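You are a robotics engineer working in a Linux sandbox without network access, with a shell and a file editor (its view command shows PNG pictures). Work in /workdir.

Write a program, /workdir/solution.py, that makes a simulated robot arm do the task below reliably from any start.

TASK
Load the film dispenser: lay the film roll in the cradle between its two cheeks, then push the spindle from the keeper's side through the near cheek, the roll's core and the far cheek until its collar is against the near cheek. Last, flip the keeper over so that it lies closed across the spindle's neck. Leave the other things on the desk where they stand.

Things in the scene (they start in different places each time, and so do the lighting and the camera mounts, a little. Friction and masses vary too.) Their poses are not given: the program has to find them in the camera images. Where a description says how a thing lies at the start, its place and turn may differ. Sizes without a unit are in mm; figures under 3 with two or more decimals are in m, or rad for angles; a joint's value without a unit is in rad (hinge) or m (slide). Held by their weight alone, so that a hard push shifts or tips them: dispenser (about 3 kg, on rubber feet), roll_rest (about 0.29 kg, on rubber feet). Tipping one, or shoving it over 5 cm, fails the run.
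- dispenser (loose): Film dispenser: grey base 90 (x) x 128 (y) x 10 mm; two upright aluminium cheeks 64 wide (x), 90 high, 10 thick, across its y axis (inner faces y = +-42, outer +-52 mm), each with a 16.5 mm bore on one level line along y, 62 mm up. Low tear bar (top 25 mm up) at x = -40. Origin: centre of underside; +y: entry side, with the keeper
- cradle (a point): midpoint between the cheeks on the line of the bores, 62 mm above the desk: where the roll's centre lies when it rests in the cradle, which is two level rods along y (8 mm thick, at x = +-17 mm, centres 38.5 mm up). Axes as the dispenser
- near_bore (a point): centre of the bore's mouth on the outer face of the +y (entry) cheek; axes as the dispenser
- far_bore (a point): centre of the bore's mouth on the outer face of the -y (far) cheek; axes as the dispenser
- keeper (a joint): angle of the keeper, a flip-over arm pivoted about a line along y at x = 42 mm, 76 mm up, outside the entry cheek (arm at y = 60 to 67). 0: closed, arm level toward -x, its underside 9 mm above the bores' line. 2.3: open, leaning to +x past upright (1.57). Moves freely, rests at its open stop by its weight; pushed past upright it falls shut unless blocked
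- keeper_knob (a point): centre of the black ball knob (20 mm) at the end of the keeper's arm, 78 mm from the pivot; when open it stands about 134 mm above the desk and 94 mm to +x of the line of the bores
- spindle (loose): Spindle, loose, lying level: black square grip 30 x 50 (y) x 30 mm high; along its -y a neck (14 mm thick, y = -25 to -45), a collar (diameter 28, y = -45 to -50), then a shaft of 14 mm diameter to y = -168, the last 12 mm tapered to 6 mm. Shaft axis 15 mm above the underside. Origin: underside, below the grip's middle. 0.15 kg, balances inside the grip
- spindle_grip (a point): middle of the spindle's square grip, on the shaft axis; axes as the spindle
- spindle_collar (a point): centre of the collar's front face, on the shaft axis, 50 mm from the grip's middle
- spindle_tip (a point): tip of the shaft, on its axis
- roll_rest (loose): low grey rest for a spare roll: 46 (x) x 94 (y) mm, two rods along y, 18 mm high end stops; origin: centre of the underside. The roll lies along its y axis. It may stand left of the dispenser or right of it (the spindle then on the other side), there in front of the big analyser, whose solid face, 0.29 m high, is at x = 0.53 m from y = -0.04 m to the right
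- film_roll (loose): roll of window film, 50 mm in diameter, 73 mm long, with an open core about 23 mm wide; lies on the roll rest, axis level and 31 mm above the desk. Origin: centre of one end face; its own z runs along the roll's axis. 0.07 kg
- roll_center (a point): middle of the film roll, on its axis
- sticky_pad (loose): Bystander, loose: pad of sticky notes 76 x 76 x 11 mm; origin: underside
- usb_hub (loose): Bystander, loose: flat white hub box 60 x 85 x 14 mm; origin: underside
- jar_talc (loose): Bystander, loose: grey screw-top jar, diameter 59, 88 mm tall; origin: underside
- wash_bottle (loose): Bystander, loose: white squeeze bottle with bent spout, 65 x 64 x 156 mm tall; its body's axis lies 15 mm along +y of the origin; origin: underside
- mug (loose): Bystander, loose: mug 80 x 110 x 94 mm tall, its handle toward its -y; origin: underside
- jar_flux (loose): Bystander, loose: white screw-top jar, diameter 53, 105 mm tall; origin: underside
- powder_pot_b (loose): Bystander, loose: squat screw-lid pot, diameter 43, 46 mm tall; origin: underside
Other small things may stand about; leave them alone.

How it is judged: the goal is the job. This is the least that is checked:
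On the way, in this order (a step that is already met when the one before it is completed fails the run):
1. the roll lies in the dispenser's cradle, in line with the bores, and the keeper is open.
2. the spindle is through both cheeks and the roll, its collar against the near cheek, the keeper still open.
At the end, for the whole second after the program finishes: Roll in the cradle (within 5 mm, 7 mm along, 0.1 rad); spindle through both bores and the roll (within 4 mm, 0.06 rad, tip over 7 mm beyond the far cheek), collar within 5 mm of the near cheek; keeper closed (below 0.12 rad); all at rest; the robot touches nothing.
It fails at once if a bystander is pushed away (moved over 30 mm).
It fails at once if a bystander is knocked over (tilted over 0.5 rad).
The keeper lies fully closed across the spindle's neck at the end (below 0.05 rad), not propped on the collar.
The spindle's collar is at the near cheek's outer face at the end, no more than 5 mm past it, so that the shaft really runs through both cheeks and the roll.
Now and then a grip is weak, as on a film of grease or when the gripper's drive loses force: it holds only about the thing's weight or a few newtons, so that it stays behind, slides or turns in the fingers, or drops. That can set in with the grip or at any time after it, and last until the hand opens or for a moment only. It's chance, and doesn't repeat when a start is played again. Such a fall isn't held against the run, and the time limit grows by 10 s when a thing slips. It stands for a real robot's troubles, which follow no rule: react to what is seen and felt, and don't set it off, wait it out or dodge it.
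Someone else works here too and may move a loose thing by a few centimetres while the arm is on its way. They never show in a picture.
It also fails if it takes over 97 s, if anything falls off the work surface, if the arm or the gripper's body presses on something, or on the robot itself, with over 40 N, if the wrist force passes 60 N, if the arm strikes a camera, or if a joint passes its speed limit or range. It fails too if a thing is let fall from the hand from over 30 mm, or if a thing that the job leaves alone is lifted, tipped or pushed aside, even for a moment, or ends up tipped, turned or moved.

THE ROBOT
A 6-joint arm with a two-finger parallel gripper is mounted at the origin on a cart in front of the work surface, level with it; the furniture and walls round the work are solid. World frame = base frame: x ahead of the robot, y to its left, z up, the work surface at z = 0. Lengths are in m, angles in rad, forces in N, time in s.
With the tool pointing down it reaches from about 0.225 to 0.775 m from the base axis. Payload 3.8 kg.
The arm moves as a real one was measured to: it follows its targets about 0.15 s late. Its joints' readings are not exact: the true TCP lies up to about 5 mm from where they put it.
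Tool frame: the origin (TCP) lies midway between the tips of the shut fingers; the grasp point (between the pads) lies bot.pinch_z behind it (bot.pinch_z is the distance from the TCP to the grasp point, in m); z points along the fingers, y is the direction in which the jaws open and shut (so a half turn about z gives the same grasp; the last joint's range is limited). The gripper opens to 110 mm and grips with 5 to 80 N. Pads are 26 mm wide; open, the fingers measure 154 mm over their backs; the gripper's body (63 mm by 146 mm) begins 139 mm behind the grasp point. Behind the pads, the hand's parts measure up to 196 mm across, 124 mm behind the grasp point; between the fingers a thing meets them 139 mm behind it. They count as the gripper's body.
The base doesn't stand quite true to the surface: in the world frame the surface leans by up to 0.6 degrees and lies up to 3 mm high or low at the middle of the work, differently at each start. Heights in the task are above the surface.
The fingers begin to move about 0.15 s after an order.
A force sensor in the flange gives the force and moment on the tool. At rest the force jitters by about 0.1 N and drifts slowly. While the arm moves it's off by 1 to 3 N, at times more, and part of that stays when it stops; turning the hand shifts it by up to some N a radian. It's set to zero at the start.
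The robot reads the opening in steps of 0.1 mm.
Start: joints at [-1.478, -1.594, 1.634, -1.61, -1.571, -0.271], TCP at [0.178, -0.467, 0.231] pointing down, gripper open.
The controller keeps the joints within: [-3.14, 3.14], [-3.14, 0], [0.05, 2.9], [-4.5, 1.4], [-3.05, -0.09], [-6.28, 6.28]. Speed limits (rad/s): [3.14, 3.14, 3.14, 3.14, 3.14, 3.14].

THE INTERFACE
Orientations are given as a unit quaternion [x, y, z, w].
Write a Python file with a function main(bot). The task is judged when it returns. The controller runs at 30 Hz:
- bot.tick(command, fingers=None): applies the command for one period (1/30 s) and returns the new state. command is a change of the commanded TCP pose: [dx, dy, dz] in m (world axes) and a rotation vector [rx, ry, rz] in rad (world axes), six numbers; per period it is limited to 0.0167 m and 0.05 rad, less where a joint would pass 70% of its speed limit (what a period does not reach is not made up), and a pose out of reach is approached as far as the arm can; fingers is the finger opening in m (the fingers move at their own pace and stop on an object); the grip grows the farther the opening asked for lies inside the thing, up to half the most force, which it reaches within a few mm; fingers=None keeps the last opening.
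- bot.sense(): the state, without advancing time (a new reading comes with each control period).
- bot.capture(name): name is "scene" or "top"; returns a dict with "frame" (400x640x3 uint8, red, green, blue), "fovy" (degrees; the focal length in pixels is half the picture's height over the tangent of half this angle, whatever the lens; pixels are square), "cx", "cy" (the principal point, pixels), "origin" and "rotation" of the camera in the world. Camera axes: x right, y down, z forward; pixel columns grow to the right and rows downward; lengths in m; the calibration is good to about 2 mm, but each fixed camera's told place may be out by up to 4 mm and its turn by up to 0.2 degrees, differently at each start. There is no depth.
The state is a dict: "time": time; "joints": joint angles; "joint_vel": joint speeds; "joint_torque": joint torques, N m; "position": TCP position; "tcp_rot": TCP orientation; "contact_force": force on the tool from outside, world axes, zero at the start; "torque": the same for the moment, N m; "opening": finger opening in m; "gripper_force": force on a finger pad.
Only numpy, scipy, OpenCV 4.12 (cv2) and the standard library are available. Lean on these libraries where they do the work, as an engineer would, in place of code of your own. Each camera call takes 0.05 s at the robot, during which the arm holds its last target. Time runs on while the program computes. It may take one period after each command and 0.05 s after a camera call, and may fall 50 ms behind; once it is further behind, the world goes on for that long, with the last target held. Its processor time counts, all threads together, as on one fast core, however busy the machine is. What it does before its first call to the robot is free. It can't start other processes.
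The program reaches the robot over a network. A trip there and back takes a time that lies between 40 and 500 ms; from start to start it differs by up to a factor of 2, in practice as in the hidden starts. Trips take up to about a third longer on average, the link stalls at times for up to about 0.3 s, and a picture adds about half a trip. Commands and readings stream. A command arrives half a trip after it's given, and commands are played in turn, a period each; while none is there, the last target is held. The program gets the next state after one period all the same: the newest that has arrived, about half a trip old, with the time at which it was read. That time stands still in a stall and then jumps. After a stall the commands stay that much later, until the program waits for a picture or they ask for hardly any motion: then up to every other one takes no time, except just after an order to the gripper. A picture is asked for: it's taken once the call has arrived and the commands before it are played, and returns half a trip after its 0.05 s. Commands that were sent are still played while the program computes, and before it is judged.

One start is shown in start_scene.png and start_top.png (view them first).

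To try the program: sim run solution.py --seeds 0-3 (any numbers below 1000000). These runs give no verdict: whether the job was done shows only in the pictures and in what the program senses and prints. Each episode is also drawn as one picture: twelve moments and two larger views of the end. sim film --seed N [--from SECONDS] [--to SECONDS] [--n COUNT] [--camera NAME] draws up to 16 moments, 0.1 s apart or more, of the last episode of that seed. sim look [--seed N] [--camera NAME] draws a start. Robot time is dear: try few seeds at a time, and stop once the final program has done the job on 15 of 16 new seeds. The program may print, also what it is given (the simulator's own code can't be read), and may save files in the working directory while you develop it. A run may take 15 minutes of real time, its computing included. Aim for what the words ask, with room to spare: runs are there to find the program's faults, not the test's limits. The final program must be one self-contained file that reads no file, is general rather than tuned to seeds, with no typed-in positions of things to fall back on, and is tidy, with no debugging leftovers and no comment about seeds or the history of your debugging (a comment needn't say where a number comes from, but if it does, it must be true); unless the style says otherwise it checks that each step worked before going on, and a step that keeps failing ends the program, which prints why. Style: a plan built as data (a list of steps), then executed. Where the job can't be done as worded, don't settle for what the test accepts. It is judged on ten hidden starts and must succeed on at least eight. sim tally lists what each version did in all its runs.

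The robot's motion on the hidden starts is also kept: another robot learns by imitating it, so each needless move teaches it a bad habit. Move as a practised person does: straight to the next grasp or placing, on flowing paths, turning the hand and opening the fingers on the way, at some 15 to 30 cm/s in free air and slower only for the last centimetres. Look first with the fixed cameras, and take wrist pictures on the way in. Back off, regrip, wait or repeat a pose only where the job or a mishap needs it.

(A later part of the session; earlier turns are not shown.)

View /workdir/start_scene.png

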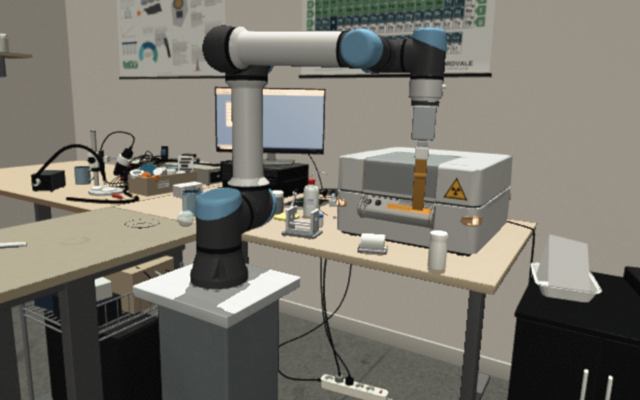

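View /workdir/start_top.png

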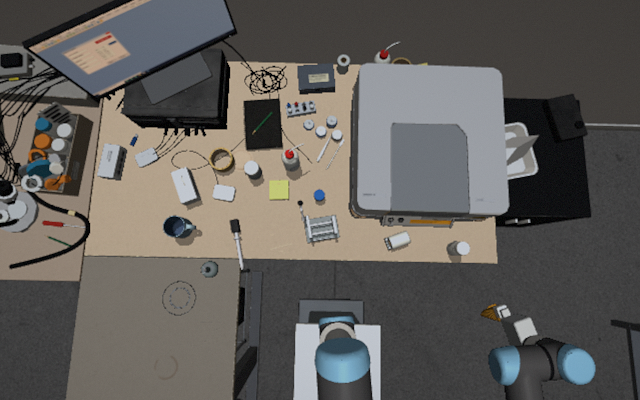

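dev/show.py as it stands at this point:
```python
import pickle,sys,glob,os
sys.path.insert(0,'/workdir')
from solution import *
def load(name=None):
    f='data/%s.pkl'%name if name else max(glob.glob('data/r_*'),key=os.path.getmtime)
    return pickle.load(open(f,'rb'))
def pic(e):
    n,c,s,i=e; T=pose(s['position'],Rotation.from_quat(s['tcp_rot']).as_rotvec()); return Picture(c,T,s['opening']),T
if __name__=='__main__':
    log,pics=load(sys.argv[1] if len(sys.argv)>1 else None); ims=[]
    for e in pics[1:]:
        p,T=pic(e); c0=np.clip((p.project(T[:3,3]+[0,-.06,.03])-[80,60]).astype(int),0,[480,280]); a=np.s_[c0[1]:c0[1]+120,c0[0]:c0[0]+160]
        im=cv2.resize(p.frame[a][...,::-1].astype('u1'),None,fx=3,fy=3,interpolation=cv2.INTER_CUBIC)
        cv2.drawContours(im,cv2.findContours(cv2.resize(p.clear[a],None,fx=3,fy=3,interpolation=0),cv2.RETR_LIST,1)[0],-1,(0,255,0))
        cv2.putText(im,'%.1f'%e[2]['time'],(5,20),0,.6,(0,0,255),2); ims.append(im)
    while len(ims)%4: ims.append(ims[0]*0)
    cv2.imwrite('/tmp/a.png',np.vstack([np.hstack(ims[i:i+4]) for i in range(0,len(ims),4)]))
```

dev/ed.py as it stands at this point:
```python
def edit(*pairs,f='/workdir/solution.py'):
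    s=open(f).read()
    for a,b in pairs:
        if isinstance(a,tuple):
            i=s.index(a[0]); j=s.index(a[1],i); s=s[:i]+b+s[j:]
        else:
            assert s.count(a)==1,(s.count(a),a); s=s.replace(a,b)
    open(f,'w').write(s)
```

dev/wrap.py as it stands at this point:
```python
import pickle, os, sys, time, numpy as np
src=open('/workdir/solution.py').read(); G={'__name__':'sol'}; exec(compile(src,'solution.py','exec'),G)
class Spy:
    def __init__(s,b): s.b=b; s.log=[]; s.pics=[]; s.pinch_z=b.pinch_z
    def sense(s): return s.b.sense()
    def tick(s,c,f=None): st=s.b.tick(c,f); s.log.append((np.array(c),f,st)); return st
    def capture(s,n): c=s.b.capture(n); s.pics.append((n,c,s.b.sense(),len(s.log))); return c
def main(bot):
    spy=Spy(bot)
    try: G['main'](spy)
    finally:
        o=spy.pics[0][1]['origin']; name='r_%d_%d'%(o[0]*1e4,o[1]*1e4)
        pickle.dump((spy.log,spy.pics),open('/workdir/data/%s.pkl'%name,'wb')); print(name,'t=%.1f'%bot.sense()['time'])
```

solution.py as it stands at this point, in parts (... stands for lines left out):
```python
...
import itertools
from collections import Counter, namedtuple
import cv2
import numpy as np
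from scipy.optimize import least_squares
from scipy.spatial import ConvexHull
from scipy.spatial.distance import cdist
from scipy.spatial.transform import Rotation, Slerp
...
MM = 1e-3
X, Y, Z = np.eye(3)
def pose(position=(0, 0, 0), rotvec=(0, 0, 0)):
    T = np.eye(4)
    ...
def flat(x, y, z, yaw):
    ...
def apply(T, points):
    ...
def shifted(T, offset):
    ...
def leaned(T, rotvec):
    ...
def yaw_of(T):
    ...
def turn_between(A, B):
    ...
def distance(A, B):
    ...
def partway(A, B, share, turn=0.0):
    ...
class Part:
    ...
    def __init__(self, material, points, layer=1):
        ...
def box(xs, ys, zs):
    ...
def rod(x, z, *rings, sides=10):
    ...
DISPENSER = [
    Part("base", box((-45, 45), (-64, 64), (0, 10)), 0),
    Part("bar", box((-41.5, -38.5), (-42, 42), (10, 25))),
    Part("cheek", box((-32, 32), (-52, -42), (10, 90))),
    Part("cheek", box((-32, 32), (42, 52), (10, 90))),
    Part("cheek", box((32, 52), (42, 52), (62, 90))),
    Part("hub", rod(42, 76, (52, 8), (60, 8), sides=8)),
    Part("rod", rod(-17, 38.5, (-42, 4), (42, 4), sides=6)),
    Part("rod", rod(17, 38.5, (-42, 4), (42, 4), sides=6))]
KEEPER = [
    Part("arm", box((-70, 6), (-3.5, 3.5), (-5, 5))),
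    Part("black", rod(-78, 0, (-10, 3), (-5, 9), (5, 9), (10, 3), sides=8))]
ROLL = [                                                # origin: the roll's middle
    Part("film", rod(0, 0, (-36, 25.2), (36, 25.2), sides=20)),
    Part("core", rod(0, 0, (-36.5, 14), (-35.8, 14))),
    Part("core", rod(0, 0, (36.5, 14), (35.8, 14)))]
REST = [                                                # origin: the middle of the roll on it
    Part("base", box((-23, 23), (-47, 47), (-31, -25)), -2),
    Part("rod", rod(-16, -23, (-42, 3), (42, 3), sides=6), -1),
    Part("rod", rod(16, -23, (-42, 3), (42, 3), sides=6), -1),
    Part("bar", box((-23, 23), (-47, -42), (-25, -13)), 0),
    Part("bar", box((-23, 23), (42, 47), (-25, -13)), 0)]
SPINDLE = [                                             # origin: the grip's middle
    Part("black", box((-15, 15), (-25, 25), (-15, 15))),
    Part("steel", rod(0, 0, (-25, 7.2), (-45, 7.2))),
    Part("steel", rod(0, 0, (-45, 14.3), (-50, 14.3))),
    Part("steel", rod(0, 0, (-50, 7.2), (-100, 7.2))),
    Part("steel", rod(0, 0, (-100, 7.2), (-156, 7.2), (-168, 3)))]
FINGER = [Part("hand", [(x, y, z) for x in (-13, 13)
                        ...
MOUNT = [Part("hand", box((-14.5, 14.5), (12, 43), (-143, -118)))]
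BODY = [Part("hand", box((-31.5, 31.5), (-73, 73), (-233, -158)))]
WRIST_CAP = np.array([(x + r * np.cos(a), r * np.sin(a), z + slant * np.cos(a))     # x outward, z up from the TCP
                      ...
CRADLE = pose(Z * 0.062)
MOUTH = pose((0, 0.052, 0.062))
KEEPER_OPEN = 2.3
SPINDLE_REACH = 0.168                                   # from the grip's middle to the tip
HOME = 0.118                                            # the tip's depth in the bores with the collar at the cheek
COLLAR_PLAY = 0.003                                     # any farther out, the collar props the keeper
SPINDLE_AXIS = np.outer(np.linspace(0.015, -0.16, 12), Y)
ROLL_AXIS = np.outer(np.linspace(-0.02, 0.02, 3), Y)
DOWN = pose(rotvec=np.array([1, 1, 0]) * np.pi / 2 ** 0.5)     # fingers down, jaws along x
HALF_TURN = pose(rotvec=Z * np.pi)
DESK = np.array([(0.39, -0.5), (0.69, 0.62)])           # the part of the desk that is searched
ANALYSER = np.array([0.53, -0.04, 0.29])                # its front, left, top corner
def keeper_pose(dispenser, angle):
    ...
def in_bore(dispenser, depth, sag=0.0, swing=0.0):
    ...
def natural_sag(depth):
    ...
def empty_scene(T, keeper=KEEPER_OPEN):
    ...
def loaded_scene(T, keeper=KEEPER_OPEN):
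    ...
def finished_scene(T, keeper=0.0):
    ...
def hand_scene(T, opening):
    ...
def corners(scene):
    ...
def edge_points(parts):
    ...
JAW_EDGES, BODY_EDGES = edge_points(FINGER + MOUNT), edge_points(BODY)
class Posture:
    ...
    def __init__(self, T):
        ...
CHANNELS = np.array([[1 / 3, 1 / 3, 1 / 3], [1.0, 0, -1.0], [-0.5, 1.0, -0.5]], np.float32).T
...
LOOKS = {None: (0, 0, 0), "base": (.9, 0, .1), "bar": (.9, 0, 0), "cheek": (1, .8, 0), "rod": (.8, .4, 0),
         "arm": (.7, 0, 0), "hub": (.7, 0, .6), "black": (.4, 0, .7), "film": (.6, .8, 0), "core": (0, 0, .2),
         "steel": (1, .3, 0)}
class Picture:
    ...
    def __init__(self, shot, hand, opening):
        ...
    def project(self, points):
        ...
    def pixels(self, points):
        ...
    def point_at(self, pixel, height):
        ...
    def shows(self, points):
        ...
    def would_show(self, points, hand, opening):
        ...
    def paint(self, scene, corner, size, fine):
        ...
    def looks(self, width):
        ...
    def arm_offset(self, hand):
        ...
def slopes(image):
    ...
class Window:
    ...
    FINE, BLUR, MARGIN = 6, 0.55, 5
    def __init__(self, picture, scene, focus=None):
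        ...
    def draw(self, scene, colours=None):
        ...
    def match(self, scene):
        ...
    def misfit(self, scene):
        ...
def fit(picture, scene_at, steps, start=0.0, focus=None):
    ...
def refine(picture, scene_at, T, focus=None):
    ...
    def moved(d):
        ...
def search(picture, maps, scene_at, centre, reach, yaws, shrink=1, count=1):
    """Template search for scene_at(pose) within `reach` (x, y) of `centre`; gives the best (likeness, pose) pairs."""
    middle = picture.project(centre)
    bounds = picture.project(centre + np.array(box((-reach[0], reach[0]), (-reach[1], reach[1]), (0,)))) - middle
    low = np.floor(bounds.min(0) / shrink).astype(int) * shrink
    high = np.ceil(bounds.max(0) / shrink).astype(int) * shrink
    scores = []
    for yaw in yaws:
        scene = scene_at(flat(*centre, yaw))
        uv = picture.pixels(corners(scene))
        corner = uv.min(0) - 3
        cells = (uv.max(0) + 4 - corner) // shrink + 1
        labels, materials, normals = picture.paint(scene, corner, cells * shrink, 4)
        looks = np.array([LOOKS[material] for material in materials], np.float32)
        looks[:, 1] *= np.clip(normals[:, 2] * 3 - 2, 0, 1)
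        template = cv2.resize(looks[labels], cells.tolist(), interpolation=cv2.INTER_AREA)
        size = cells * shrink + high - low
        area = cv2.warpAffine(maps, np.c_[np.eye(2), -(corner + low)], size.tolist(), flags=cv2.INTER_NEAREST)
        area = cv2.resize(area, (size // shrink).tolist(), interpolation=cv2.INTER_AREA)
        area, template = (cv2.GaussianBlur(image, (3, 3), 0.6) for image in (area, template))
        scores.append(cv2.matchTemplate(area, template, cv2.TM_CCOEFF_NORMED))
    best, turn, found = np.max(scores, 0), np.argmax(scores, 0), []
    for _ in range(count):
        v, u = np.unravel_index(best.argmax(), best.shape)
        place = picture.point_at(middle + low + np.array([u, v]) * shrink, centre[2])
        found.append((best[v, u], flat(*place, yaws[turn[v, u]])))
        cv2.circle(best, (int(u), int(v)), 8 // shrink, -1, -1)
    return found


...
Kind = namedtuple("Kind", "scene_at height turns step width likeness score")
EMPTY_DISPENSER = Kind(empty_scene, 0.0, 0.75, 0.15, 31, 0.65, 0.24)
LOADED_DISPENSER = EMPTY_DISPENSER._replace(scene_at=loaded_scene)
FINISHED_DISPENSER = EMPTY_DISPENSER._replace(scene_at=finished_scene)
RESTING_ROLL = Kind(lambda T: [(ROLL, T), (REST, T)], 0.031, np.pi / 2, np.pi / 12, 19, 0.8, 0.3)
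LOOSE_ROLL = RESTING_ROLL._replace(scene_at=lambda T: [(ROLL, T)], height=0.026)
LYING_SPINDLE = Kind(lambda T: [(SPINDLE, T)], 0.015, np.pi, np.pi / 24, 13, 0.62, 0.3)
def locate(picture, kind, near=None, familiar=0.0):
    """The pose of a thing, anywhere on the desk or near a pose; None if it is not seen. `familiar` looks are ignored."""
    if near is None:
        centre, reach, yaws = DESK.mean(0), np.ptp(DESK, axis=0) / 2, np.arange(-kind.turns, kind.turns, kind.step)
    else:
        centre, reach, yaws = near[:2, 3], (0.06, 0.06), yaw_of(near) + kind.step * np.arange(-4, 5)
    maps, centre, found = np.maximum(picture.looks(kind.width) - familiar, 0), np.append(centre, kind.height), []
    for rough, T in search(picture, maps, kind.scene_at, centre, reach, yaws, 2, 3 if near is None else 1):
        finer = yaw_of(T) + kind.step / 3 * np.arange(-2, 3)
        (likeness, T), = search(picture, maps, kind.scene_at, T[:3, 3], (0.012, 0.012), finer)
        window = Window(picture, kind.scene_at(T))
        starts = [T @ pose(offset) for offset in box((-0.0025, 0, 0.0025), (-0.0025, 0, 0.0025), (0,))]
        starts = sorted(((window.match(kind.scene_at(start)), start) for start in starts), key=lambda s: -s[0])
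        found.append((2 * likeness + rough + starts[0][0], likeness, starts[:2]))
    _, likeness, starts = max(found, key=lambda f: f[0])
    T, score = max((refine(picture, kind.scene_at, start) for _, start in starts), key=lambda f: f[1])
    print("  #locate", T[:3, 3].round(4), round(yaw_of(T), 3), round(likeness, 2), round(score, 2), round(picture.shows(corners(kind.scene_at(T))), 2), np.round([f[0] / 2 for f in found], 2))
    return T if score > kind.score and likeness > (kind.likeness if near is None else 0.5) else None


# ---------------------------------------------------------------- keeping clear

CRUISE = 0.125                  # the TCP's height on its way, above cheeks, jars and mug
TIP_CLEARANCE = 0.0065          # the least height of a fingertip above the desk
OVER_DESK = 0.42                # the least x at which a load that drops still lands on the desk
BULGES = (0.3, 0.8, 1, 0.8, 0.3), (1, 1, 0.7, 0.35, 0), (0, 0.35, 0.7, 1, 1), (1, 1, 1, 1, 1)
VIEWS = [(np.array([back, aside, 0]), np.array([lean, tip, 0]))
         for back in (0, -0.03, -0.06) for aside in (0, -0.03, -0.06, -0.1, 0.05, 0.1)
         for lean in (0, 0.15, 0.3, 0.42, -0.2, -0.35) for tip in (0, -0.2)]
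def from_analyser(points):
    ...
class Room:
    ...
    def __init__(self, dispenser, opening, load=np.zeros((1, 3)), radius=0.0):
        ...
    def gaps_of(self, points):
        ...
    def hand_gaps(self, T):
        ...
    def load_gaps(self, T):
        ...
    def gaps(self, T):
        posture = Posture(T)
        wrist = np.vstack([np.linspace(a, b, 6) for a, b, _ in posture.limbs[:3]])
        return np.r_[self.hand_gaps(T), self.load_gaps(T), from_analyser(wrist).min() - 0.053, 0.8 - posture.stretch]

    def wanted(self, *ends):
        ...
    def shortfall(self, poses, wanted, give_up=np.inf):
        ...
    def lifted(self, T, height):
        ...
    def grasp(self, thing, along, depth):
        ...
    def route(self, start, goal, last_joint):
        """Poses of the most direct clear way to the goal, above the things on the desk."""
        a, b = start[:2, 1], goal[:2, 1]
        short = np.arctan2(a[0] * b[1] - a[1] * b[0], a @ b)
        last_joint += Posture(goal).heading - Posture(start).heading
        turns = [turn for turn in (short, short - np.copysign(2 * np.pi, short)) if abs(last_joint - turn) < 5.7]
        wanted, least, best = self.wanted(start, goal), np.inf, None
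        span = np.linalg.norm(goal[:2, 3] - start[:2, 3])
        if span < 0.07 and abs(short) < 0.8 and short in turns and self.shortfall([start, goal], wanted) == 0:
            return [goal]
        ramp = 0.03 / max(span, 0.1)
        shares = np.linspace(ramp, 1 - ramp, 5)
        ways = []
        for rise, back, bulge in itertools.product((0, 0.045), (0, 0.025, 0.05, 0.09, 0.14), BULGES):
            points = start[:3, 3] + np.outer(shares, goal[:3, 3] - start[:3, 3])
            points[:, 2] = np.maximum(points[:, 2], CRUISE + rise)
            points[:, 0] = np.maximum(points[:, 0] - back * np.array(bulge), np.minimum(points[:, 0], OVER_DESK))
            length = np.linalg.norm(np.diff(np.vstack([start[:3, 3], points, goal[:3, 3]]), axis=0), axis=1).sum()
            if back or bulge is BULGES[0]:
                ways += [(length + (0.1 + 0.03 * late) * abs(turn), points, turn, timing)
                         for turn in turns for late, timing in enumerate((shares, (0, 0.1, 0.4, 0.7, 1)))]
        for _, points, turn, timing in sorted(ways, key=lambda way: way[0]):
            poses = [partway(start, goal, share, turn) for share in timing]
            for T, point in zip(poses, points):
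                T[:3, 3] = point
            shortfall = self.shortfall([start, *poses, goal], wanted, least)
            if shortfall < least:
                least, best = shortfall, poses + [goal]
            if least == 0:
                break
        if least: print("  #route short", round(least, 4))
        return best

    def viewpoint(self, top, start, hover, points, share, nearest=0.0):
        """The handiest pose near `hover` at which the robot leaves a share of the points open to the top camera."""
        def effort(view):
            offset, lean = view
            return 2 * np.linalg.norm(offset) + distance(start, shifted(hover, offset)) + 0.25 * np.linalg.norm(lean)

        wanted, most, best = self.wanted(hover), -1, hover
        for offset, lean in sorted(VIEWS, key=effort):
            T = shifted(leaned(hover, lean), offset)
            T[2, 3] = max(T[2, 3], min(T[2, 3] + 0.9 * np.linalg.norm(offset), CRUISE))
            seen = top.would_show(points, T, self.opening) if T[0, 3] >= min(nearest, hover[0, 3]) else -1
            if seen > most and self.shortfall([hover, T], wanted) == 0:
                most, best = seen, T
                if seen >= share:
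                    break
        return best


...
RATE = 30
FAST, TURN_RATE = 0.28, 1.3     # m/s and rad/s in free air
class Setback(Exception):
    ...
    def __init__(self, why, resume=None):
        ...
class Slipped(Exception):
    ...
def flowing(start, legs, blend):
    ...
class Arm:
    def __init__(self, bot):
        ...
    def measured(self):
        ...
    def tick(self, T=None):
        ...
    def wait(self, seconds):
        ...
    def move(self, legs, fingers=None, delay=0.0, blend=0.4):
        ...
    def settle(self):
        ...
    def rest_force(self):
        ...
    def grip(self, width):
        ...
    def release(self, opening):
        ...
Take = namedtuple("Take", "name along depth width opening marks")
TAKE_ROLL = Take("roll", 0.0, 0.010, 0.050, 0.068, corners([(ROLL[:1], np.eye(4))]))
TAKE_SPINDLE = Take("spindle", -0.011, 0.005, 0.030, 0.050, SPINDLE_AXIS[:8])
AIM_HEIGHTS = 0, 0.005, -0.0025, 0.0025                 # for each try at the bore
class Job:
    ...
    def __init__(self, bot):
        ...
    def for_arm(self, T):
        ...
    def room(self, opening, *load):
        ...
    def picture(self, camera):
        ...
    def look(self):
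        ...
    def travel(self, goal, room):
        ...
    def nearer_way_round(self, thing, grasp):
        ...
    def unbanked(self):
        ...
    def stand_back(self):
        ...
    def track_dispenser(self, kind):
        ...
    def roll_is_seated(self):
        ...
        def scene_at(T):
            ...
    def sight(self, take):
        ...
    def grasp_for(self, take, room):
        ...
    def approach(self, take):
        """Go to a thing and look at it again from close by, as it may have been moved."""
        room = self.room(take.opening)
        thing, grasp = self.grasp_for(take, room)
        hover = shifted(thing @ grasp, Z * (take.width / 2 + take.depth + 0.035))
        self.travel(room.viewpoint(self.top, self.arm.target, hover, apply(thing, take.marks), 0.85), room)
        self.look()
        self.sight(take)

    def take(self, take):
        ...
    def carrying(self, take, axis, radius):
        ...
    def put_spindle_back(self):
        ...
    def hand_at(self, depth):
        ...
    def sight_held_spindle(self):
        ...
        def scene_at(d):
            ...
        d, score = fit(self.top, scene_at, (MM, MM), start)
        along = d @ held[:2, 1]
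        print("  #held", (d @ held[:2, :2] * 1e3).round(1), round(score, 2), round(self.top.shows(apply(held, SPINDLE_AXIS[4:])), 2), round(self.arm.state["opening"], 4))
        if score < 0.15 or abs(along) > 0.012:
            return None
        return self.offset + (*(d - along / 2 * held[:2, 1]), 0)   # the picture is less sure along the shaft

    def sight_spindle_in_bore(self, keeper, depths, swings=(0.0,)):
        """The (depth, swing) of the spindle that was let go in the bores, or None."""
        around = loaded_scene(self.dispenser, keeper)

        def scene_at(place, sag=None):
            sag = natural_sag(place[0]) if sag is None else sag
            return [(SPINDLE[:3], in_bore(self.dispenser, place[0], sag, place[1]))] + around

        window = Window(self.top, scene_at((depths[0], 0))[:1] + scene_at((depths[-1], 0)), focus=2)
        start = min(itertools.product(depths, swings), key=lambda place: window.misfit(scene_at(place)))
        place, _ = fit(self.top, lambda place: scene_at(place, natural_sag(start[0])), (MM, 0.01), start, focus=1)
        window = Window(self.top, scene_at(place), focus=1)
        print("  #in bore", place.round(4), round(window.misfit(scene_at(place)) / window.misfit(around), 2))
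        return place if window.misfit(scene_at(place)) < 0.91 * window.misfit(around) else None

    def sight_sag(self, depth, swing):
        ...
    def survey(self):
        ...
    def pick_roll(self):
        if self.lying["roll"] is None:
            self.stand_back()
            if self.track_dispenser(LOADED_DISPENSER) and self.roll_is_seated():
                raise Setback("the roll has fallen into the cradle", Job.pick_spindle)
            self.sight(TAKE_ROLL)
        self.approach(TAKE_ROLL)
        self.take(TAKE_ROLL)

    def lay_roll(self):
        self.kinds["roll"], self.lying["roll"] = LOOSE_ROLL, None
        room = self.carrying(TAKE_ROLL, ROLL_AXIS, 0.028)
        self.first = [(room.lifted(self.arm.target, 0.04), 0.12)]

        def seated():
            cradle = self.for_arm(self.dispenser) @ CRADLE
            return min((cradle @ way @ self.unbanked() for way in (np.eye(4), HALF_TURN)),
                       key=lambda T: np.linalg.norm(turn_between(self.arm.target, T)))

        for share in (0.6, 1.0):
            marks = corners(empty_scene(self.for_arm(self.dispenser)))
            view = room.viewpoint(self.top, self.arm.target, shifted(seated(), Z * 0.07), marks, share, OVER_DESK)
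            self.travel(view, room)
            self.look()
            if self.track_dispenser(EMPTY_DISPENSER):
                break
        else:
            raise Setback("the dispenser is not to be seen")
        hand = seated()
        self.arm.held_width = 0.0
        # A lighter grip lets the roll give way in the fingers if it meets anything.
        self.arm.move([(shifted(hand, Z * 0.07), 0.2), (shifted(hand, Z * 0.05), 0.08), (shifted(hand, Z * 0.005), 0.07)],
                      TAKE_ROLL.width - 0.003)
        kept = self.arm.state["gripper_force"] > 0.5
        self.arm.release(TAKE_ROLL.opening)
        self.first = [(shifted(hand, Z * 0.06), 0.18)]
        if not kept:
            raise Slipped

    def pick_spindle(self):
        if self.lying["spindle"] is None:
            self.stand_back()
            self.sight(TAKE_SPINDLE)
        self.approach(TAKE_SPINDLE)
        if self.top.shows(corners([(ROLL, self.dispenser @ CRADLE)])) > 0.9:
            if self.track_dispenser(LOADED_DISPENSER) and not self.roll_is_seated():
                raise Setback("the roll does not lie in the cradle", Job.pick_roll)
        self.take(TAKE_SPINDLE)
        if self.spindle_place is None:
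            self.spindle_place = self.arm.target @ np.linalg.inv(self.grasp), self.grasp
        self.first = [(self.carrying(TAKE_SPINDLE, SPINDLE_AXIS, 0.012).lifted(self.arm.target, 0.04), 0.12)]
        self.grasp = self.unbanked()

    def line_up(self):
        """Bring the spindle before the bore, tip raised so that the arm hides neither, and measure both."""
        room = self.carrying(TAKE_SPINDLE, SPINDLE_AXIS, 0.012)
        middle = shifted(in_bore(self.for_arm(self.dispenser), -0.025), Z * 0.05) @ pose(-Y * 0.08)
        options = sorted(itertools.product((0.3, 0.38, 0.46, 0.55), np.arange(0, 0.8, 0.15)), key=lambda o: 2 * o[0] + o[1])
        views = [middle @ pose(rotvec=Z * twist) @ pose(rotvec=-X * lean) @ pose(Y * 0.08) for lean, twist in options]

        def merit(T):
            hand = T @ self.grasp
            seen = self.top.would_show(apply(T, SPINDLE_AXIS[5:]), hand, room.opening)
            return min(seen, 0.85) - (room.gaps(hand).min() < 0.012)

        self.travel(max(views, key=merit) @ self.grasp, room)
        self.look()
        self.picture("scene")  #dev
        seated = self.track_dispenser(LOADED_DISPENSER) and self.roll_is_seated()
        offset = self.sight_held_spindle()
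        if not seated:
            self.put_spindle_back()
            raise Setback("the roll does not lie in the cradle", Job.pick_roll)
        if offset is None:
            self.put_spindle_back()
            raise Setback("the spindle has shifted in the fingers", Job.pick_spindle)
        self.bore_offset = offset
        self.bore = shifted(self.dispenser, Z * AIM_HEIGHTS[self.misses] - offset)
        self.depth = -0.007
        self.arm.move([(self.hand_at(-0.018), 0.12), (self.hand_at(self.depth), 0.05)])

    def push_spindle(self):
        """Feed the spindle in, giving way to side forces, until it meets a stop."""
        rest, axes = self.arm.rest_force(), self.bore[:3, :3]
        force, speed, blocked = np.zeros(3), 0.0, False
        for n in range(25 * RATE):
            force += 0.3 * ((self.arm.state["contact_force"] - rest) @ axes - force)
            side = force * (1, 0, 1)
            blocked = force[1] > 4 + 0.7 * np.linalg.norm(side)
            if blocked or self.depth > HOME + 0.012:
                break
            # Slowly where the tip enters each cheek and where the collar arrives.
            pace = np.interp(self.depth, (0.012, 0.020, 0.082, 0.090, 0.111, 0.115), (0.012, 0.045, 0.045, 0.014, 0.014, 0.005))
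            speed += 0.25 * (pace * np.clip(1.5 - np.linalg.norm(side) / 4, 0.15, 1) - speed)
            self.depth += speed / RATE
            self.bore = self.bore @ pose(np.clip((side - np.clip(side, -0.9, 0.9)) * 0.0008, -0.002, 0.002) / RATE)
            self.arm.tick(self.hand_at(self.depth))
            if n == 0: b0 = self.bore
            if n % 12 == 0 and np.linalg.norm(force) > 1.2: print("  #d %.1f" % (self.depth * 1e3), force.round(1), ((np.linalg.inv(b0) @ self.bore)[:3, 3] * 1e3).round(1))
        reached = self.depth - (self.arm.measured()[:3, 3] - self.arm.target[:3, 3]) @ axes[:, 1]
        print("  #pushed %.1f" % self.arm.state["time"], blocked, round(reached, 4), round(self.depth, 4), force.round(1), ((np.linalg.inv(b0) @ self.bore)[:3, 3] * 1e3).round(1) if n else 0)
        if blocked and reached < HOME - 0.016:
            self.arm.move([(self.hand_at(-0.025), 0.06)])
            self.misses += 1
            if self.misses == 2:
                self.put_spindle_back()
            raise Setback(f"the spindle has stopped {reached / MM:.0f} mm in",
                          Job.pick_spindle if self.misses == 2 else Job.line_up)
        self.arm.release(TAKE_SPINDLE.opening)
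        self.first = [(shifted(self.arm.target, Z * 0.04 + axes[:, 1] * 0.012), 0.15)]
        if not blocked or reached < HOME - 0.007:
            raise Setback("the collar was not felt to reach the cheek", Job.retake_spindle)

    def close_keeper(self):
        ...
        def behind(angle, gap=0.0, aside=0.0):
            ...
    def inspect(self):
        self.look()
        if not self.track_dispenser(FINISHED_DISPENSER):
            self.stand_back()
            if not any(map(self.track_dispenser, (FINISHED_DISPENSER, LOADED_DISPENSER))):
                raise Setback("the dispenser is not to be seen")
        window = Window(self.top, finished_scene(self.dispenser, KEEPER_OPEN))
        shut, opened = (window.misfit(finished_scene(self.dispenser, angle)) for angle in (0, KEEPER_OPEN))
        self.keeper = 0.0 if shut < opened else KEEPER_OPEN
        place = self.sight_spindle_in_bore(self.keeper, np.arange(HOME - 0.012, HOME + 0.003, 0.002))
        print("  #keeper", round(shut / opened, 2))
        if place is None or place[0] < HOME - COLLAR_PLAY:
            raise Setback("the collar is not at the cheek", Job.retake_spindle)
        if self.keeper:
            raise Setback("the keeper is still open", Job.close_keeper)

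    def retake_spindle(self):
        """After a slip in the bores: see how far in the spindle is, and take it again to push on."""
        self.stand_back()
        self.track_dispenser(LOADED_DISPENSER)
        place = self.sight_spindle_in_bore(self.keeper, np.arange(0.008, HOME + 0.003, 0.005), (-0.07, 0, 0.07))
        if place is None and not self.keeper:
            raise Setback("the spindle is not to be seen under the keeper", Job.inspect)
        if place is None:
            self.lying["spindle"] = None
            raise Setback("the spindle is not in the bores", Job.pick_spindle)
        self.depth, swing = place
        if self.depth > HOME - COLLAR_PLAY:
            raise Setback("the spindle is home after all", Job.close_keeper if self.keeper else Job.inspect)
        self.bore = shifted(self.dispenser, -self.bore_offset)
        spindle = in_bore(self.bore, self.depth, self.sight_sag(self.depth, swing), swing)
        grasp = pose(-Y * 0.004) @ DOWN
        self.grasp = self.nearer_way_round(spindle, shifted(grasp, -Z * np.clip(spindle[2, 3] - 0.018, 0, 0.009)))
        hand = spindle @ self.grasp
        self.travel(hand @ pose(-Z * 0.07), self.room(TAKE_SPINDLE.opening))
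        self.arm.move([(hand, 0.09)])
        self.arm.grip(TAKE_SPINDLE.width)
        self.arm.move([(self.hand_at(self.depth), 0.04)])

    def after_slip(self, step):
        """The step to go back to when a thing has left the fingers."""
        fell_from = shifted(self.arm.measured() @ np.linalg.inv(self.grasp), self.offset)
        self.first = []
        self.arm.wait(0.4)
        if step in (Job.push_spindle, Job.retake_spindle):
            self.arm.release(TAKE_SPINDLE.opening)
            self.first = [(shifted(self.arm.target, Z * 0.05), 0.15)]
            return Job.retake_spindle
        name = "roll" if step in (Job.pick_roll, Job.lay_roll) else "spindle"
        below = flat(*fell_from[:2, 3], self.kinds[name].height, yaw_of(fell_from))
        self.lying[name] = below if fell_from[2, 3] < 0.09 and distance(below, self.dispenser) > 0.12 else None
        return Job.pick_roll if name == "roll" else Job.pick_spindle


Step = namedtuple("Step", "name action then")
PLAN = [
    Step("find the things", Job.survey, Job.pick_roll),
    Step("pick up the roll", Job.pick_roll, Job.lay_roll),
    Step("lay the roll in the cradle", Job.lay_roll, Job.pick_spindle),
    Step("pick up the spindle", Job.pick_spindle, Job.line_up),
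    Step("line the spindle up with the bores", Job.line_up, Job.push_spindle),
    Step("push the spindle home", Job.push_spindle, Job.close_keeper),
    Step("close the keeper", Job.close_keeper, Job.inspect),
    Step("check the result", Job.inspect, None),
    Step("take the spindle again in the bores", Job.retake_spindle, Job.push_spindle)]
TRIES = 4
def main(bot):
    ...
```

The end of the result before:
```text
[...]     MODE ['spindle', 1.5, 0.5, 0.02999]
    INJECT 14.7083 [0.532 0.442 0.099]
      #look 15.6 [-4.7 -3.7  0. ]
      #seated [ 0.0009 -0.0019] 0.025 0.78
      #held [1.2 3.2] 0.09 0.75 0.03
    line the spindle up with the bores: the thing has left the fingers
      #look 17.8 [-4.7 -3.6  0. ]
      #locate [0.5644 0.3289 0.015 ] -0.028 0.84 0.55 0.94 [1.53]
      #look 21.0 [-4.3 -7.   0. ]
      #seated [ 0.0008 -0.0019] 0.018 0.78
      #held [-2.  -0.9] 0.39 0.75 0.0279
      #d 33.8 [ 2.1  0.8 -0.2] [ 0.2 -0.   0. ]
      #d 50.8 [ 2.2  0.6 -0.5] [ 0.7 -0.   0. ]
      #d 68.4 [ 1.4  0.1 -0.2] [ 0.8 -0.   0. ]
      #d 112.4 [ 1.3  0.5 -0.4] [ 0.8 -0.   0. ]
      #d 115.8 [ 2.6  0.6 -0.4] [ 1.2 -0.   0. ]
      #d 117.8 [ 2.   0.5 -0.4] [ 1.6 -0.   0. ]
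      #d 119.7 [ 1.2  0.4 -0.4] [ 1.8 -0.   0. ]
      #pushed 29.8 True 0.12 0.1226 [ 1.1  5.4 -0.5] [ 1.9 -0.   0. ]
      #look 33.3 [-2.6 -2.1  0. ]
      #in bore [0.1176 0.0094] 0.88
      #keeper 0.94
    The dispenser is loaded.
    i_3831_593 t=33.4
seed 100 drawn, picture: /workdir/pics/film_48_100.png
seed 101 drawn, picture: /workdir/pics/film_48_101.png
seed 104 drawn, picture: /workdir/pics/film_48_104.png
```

```bash
cd /workdir; python3 - <<'E'
import sys; sys.path.insert(0,'dev')
from show import *
o=[]
for f in glob.glob('data/s*.pkl')+glob.glob('data/r_*'):
    d=pickle.load(open(f,'rb')); c=d[0][1] if '/s' in f else d[1][0][1]
    p=Picture(c,pose((.178,-.467,.231))@DOWN,.11); F=p.frame
    m=((F[...,0]>2.6*F[...,1])&(F[...,0]>100)).astype('u1'); n,l,st,cen=cv2.connectedComponentsWithStats(m)
    for k in range(1,n):
        q=p.point_at(cen[k],.135)
        if st[k,4]>25 and q[0]<.95 and -.1<q[1]<.6: o.append(q[:2].round(2).tolist())
print(sorted(set(map(tuple,o))))
E
```

```text
[(0.72, 0.2), (0.74, 0.12), (0.75, 0.18), (0.75, 0.2), (0.76, 0.14), (0.76, 0.18), (0.76, 0.2), (0.77, 0.13), (0.77, 0.15), (0.78, 0.15), (0.78, 0.16), (0.78, 0.17), (0.78, 0.18), (0.78, 0.2), (0.79, 0.13), (0.8, 0.14), (0.8, 0.16), (0.81, 0.16), (0.81, 0.17), (0.82, 0.17), (0.83, 0.15), (0.83, 0.17), (0.85, 0.18)]
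```

```bash
cd /workdir; python3 - <<'E'
import sys; sys.path.insert(0,'dev')
from ed import edit
edit(
("CRUISE = 0.125 ","CRUISE = 0.13  "),
("BULGES = ","BACK_X, BACK_Z = 0.68, 0.156    # behind this x may stand things as tall as the wash bottle\nBULGES = "),
('''        return np.r_[self.hand_gaps(T), self.load_gaps(T), from_analyser(wrist).min() - 0.053, 0.8 - posture.stretch]
''','''        x, _, z = apply(T, self.load).T
        back = np.maximum(BACK_X - x, z - BACK_Z)[z > 0.1].min(initial=1) - self.radius
        return np.r_[self.hand_gaps(T), self.load_gaps(T), back, from_analyser(wrist).min() - 0.053, 0.8 - posture.stretch]
'''),
("itertools.product((0, 0.045), (0, 0.025","itertools.product((0, 0.06), (0, 0.025"),
("enumerate((shares, (0, 0.1, 0.4, 0.7, 1)))","enumerate(((0, 0.25, 0.5, 0.75, 0.95), (0, 0.1, 0.4, 0.7, 1)))"),
('''.lifted(self.arm.target, 0.04), 0.12)]
        self.grasp''','''.lifted(self.arm.target, 0.06), 0.15)]
        self.grasp'''),
('''        size = cells * shrink + high - low
''','''        if shrink == 1:                                 # near enough to tell which part the robot hides
            template *= cv2.warpAffine(picture.clear, np.c_[np.eye(2), -corner], cells.tolist())[..., None]
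        size = cells * shrink + high - low
'''),
("yaws, 2, 3 if near is None else 1)","yaws, 2, 3 if near is None else 2)"),
("def viewpoint(self, top, start, hover, points, share, nearest=0.0):","def viewpoint(self, top, start, hover, points, share, closeness, nearest=0.0):"),
("            return 2 * np.linalg.norm(offset) + distance(start, shifted(hover, offset)) + 0.25 * np.linalg.norm(lean)",
 "            return (distance(start, shifted(hover, offset)) + closeness * np.linalg.norm(offset)\n                    + 0.25 * np.linalg.norm(lean))"),
("                most, best = seen, T\n","                most, best = seen, T\n                chosen = offset, lean, round(seen, 2)  #dev\n"),
("                if seen >= share:\n                    break\n","                if seen >= share:\n                    break\n        print('  #view', *chosen)\n"),
("apply(thing, take.marks), 0.85), room)","apply(thing, take.marks), 0.75, 2.0), room)"),
("marks, share, OVER_DESK)","marks, share, 1.2, OVER_DESK)"),
('''        self.kinds["roll"], self.lying["roll"] = LOOSE_ROLL, None
''',''),
('''        if not kept:
            raise Slipped
''','''        self.lying["roll"] = None
        if not kept:
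            raise Setback("the roll has left the fingers", Job.pick_roll)
'''),
('''        if self.lying["roll"] is None:
            self.stand_back()
''','''        if self.lying["roll"] is None:
            self.kinds["roll"] = LOOSE_ROLL
            self.stand_back()
'''),
('''        self.lying[name] = below if''','''        if name == "roll" and distance(below, self.lying[name]) > 0.035:
            self.kinds[name] = LOOSE_ROLL
        self.lying[name] = below if'''),
("def sight_spindle_in_bore(self, keeper, depths, swings=(0.0,)):","def sight_spindle_in_bore(self, depths, swings, gain):"),
('''in the bores, or None."""
        around = loaded_scene(self.dispenser, keeper)''','''in the bores; None unless it explains `gain` of the view."""
        around = loaded_scene(self.dispenser, self.keeper)'''),
("< 0.91 * window","< (1 - gain) * window"),
("sight_spindle_in_bore(self.keeper, np.arange(HOME - 0.012, HOME + 0.003, 0.002))","sight_spindle_in_bore(np.arange(HOME - 0.012, HOME + 0.003, 0.002), (0,), 0.04)"),
("sight_spindle_in_bore(self.keeper, np.arange(0.008, HOME + 0.003, 0.005), (-0.07, 0, 0.07))","sight_spindle_in_bore(np.arange(0.008, HOME + 0.003, 0.005), (-0.07, 0, 0.07), 0.08)"),
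("self.depth > HOME + 0.012","self.depth > HOME + 0.014"),
('        self.picture("scene")  #dev\n',''),
)
E
sim run dev/wrap.py --seeds 200-209 > /tmp/o2.txt; grep -v '#d \|#grasp 0.0 0.0\|#track\|drawn\|printed\|#look' /tmp/o2.txt | cut -c1-150
```

```text
seed 200: ran (32.39 s, 1.42 s of it while the program computed)
  peaks (forces smoothed over 0.04 s; joint_speed as a share of its limit): {'wrist_N': 17.37, 'joint_speed': 0.47}
      #locate [0.4607 0.1163 0.    ] -0.144 0.89 0.46 1.0 [1.56 0.98 0.88]
      #locate [0.4583 0.4331 0.031 ] -0.362 0.97 0.55 1.0 [1.69 1.27 1.15]
      #locate [ 0.4908 -0.1906  0.015 ] -2.691 0.86 0.58 1.0 [1.51 1.18 0.97]
      #view [-0.06  0.    0.  ] [ 0.  -0.2  0. ] 0.78
      #locate [0.4585 0.4331 0.031 ] -0.362 0.86 0.47 0.76 [1.42 0.9 ]
      #view [0.  0.1 0. ] [0 0 0] 0.78
      #grasp 0.1 0.25
      #view [0 0 0] [0.15 0.   0.  ] 0.88
      #locate [ 0.491  -0.1923  0.015 ] -2.697 0.88 0.48 0.96 [1.55 1.34]
      #seated [-0.0007 -0.002 ] 0.004 0.8
      #grasp 0.15 0.25
      #seated [-0.0005 -0.0002] 0.004 0.81
      #held [ 0.7 -3.1] 0.5 0.62 0.0297
      #pushed 27.3 True 0.1178 0.1208 [ 0.8  5.2 -1. ] [-0.  0.  0.]
      #in bore [0.1178 0.0099] 0.75
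      #keeper 0.93
    The dispenser is loaded.
    r_3844_751 t=30.9
seed 201: ran (33.13 s, 1.27 s of it while the program computed)
  peaks (forces smoothed over 0.04 s; joint_speed as a share of its limit): {'wrist_N': 13.97, 'joint_speed': 0.45}
      #locate [0.4683 0.1072 0.    ] 0.1 0.91 0.38 1.0 [1.49 1.   0.9 ]
      #locate [0.4372 0.4164 0.031 ] -0.272 0.96 0.56 1.0 [1.69 1.37 1.14]
      #locate [ 0.4745 -0.2807  0.015 ] -0.959 0.74 0.48 1.0 [1.36 0.71 0.83]
      #view [-0.06  0.    0.  ] [ 0.  -0.2  0. ] 0.75
      #locate [0.4374 0.4165 0.031 ] -0.27 0.83 0.51 0.75 [1.4  1.06]
      #view [-0.03  0.1   0.  ] [0 0 0] 0.98
      #grasp 0.05 0.0
      #view [ 0.   -0.03  0.  ] [0.15 0.   0.  ] 0.75
      #locate [ 0.4753 -0.2799  0.015 ] -0.967 0.77 0.38 0.9 [1.36 1.  ]
      #seated [-0.0003 -0.0015] 0.003 0.83
      #grasp 0.1 0.0
      #seated [-0.0004 -0.0013] 0.007 0.83
      #held [-4.3 -4.6] 0.46 1.0 0.0277
      #pushed 28.1 True 0.1215 0.1245 [-0.4  6.   1.9] [-0.3  0.   1.7]
      #in bore [0.1177 0.011 ] 0.75
      #keeper 0.92
    The dispenser is loaded.
    r_3625_922 t=31.8
seed 202: ran (33.12 s, 1.48 s of it while the program computed)
  peaks (forces smoothed over 0.04 s; joint_speed as a share of its limit): {'wrist_N': 14.08, 'joint_speed': 0.31}
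      #locate [0.4755 0.15   0.    ] 0.16 0.92 0.4 1.0 [1.52 0.9  0.99]
      #locate [0.4878 0.4893 0.031 ] 0.043 0.97 0.53 1.0 [1.64 1.27 1.16]
      #locate [ 0.477  -0.2211  0.015 ] -1.049 0.82 0.48 1.0 [1.46 1.12 0.91]
      #view [-0.03 -0.1   0.  ] [0.42 0.   0.  ] 1.0
      #locate [0.488  0.4894 0.031 ] 0.038 0.98 0.52 0.99 [1.72 1.11]
      #view [0.  0.1 0. ] [0 0 0] 0.67
      #grasp 0.05 0.0
      #view [-0.06  0.    0.  ] [0.15 0.   0.  ] 0.75
      #locate [ 0.477  -0.2211  0.015 ] -1.049 0.9 0.49 0.59 [1.48 0.97]
      #seated [-0.0019 -0.0014] 0.006 0.79
      #grasp 0.05 0.0
      #seated [-0.0019 -0.0013] 0.004 0.79
      #held [-1.9 -3.8] 0.33 0.88 0.0271
      #pushed 28.1 True 0.1179 0.121 [-0.1  5.3  1.4] [0. 0. 0.]
      #in bore [0.1167 0.0037] 0.8
      #keeper 0.91
    The dispenser is loaded.
    r_4058_872 t=31.8
seed 203: ran (33.18 s, 1.56 s of it while the program computed)
  peaks (forces smoothed over 0.04 s; joint_speed as a share of its limit): {'wrist_N': 17.52, 'joint_speed': 0.31}; upsets: ['spindle was moved 23 mm
      #locate [0.4937 0.0692 0.    ] -0.107 0.86 0.45 1.0 [1.5  0.88 0.92]
      #locate [0.4993 0.4186 0.031 ] 0.206 0.92 0.42 1.0 [1.56 1.29 1.15]
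      #locate [ 0.4685 -0.2954  0.015 ] -1.262 0.81 0.36 1.0 [1.38 1.05 0.91]
      #view [-0.03 -0.1   0.  ] [0.3 0.  0. ] 1.0
      #locate [0.4993 0.4186 0.031 ] 0.205 0.92 0.42 1.0 [1.6  1.06]
      #view [-0.03  0.1   0.  ] [0 0 0] 0.84
      #view [ 0.   -0.03  0.  ] [0.15 0.   0.  ] 0.75
      #locate [ 0.4576 -0.2757  0.015 ] -1.266 0.81 0.33 1.0 [1.37 1.01]
      #seated [-0.0005  0.0001] 0.01 0.74
      #seated [-0.0002  0.0004] 0.007 0.83
      #held [-3.   0.7] 0.5 0.75 0.0272
      #pushed 28.2 True 0.1179 0.1209 [-0.6  5.3  1.4] [-0.9  0.   1.7]
      #in bore [0.1176 0.0243] 0.77
      #keeper 0.92
    The dispenser is loaded.
    r_3676_998 t=31.8
seed 204: ran (32.42 s, 1.34 s of it while the program computed)
  peaks (forces smoothed over 0.04 s; joint_speed as a share of its limit): {'wrist_N': 15.84, 'joint_speed': 0.43}
      #locate [0.4732 0.1401 0.    ] -0.117 0.88 0.46 1.0 [1.52 0.9  0.93]
      #locate [0.4548 0.4201 0.031 ] -0.312 0.97 0.51 1.0 [1.65 1.25 1.15]
      #locate [ 0.4893 -0.2537  0.015 ] -0.911 0.85 0.53 1.0 [1.51 1.15 0.86]
      #view [-0.06  0.    0.  ] [ 0.  -0.2  0. ] 0.75
      #locate [0.4536 0.4202 0.031 ] -0.299 0.73 0.44 0.75 [1.22 0.8 ]
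      #view [0.  0.1 0. ] [0 0 0] 0.68
      #grasp 0.2 0.0
      #view [-0.03  0.    0.  ] [ 0.  -0.2  0. ] 0.88
      #locate [ 0.4878 -0.2519  0.015 ] -0.877 0.93 0.47 0.58 [1.54 1.12]
      #seated [-0.     -0.0009] 0.009 0.75
      #grasp 0.2 0.0
      #seated [-0.001  -0.0014] 0.008 0.86
      #held [-1.5 -0.5] 0.43 0.62 0.0279
      #pushed 27.5 True 0.1176 0.1202 [-0.5  5.   0.1] [-0.6  0.   1.3]
      #in bore [0.1179 0.0078] 0.74
      #keeper 0.94
    The dispenser is loaded.
    r_3716_682 t=31.1
seed 205: ran (31.48 s, 1.05 s of it while the program computed)
  peaks (forces smoothed over 0.04 s; joint_speed as a share of its limit): {'wrist_N': 15.67, 'joint_speed': 0.31}; upsets: ['spindle was moved 21 mm
      #locate [0.535  0.1024 0.    ] -0.137 0.87 0.49 1.0 [1.55 0.85 0.79]
      #locate [0.4819 0.4556 0.031 ] -0.039 0.89 0.49 1.0 [1.55 1.37 1.14]
      #locate [ 0.4459 -0.0244  0.015 ] 0.055 0.92 0.51 1.0 [1.59 1.   1.06]
      #view [-0.03 -0.1   0.  ] [0.3 0.  0. ] 0.8
      #locate [0.4815 0.4554 0.031 ] -0.034 0.91 0.52 0.78 [1.57 1.02]
      #view [0.  0.1 0. ] [0 0 0] 0.66
      #view [0 0 0] [-0.35  0.    0.  ] 0.75
      #locate [ 0.4435 -0.0455  0.015 ] 0.053 0.87 0.54 0.96 [1.58 1.2 ]
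      #seated [0.0005 0.0006] -0.006 0.82
      #held [ 0.2 -2.3] 0.49 0.75 0.0279
      #pushed 26.3 True 0.1179 0.1213 [0.3 4.9 0.1] [0. 0. 0.]
      #in bore [0.1181 0.0095] 0.74
      #keeper 0.92
    The dispenser is loaded.
    r_3741_719 t=30.1
seed 206: ran (28.87 s, 1.15 s of it while the program computed)
  peaks (forces smoothed over 0.04 s; joint_speed as a share of its limit): {'wrist_N': 14.19, 'joint_speed': 0.43}; upsets: ['spindle was moved 22 mm
      #locate [0.5389 0.0841 0.    ] -0.056 0.88 0.5 1.0 [1.55 0.87 0.92]
      #locate [ 0.4496 -0.1158  0.031 ] 0.308 0.96 0.4 1.0 [1.63 1.34 1.11]
      #locate [0.4268 0.4322 0.015 ] 0.777 0.94 0.57 1.0 [1.68 1.41 1.3 ]
      #grasp -0.05 0.0
      #view [-0.03 -0.06  0.  ] [0 0 0] 1.0
      #locate [ 0.45   -0.1158  0.031 ] 0.316 0.85 0.35 1.0 [1.46 1.16]
      #grasp 0.0 -0.05
      #view [ 0.   -0.03  0.  ] [0 0 0] 0.77
      #view [0 0 0] [ 0.  -0.2  0. ] 0.75
      #locate [0.4184 0.4527 0.015 ] 0.779 0.97 0.6 0.95 [1.64 1.35]
      #seated [-0.0004 -0.001 ] 0.004 0.73
      #seated [-0.    -0.001] 0.008 0.73
      #held [-0.8  1.6] 0.47 0.75 0.0277
      #pushed 23.9 True 0.1191 0.1216 [0.9 4.7 0. ] [1. 0. 0.]
      #in bore [0.1168 0.0065] 0.89
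      #keeper 0.95
    The dispenser is loaded.
    r_3777_937 t=27.5
seed 207: ran (43.43 s, 1.68 s of it while the program computed)
  peaks (forces smoothed over 0.04 s; joint_speed as a share of its limit): {'wrist_N': 15.76, 'joint_speed': 0.65}; upsets: ['spindle was moved 16 mm
      #locate [0.5179 0.0487 0.    ] 0.097 0.86 0.42 1.0 [1.49 0.97 0.83]
      #locate [0.5387 0.3976 0.031 ] 0.095 0.94 0.53 1.0 [1.64 1.32 1.12]
      #locate [ 0.4736 -0.2434  0.015 ] -3.02 0.88 0.54 1.0 [1.57 1.25 1.07]
      #view [-0.03 -0.1   0.  ] [0.3 0.  0. ] 1.0
      #locate [0.5383 0.3972 0.031 ] 0.088 0.76 0.41 1.0 [1.33 0.89]
      #view [-0.03  0.1   0.  ] [0 0 0] 0.95
      #grasp 0.0 0.2
      #view [0 0 0] [0 0 0] 0.75
      #locate [ 0.4901 -0.242   0.015 ] -3.028 0.76 0.36 0.96 [1.24 0.97]
      #seated [-0.0008 -0.001 ] 0.006 0.77
      #grasp 0.0 0.35
      #seated [-0.0005 -0.001 ] 0.007 0.78
      #held [ 0.3 14.5] 0.36 1.0 0.0315
    line the spindle up with the bores: the spindle has shifted in the fingers
      #grasp 0.0 0.35
      #view [0 0 0] [0 0 0] 0.75
      #locate [ 0.487  -0.2405  0.015 ] -3.064 0.76 0.39 0.96 [1.29 0.99]
      #seated [-0.0007 -0.001 ] 0.007 0.77
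      #grasp 0.0 0.3
      #seated [-0.0005 -0.0011] 0.009 0.78
      #held [ 0.8 -1. ] 0.4 0.88 0.0311
      #pushed 38.4 True 0.1183 0.1211 [0.2 4.2 0.1] [0. 0. 0.]
      #in bore [0.1169 0.014 ] 0.88
      #keeper 0.95
    The dispenser is loaded.
    r_3798_677 t=42.1
seed 208: ran (35.02 s, 1.41 s of it while the program computed)
  peaks (forces smoothed over 0.04 s; joint_speed as a share of its limit): {'wrist_N': 17.95, 'joint_speed': 0.39}
      #locate [0.5243 0.0765 0.    ] 0.074 0.93 0.44 1.0 [1.59 0.95 0.82]
      #locate [0.5152 0.4083 0.031 ] -0.357 0.97 0.6 1.0 [1.72 1.41 1.09]
      #locate [ 0.4697 -0.1148  0.015 ] 0.057 0.88 0.56 1.0 [1.52 0.89 0.9 ]
      #view [-0.06  0.    0.  ] [ 0.  -0.2  0. ] 0.75
      #locate [0.5155 0.4084 0.031 ] -0.378 0.84 0.47 0.75 [1.42 0.92]
      #view [-0.03  0.1   0.  ] [0 0 0] 0.98
      #grasp 0.0 -0.15
      #view [0.   0.05 0.  ] [-0.2  0.   0. ] 0.75
      #locate [ 0.4692 -0.115   0.015 ] 0.063 0.89 0.54 0.96 [1.55 1.07]
      #seated [-0.0019 -0.0006] 0.004 0.78
      #grasp 0.0 -0.15
    line the spindle up with the bores: the thing has left the fingers
      #grasp 0.0 -0.1
      #view [0 0 0] [0.42 0.   0.  ] 0.88
      #locate [ 0.4667 -0.1149  0.015 ] 0.03 0.88 0.59 0.54 [1.47 0.99]
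      #seated [-0.0012 -0.0007] 0.006 0.79
      #grasp -0.1 -0.1
      #seated [-0.0019 -0.0006] 0.012 0.78
      #held [ 1.  -1.3] 0.27 0.75 0.0275
      #pushed 29.9 True 0.1175 0.1206 [0.4 5.8 1.9] [ 0.3 -0.   0.1]
      #in bore [ 0.1177 -0.002 ] 0.77
      #keeper 0.91
    The dispenser is loaded.
    r_4106_787 t=33.6
seed 209: ran (31.76 s, 1.43 s of it while the program computed)
  peaks (forces smoothed over 0.04 s; joint_speed as a share of its limit): {'wrist_N': 14.2, 'joint_speed': 0.33}
      #locate [0.4897 0.0951 0.    ] -0.248 0.88 0.42 1.0 [1.51 0.84 0.95]
      #locate [0.5287 0.4305 0.031 ] -0.358 0.96 0.5 1.0 [1.65 1.32 1.14]
      #locate [ 0.4909 -0.1762  0.015 ] -0.425 0.87 0.6 1.0 [1.53 1.05 0.89]
      #view [-0.03 -0.1   0.  ] [0.3 0.  0. ] 0.82
      #locate [0.5283 0.4306 0.031 ] -0.353 0.97 0.5 0.88 [1.66 1.07]
      #view [0.  0.1 0. ] [0 0 0] 0.78
      #grasp 0.0 -0.3
      #view [0 0 0] [ 0.3 -0.2  0. ] 0.75
      #locate [ 0.4906 -0.1769  0.015 ] -0.436 0.91 0.51 0.52 [1.48 0.96]
      #seated [-0.0006 -0.002 ] -0.001 0.81
      #grasp 0.15 -0.25
      #seated [-0.0011 -0.0021] -0.003 0.81
      #held [0.2 2.6] 0.32 0.62 0.0299
      #pushed 26.7 True 0.1179 0.12 [ 0.6  4.8 -0.1] [0. 0. 0.]
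      #in bore [0.1178 0.0017] 0.86
      #keeper 0.93
    The dispenser is loaded.
    r_3847_806 t=30.4
10 run
```

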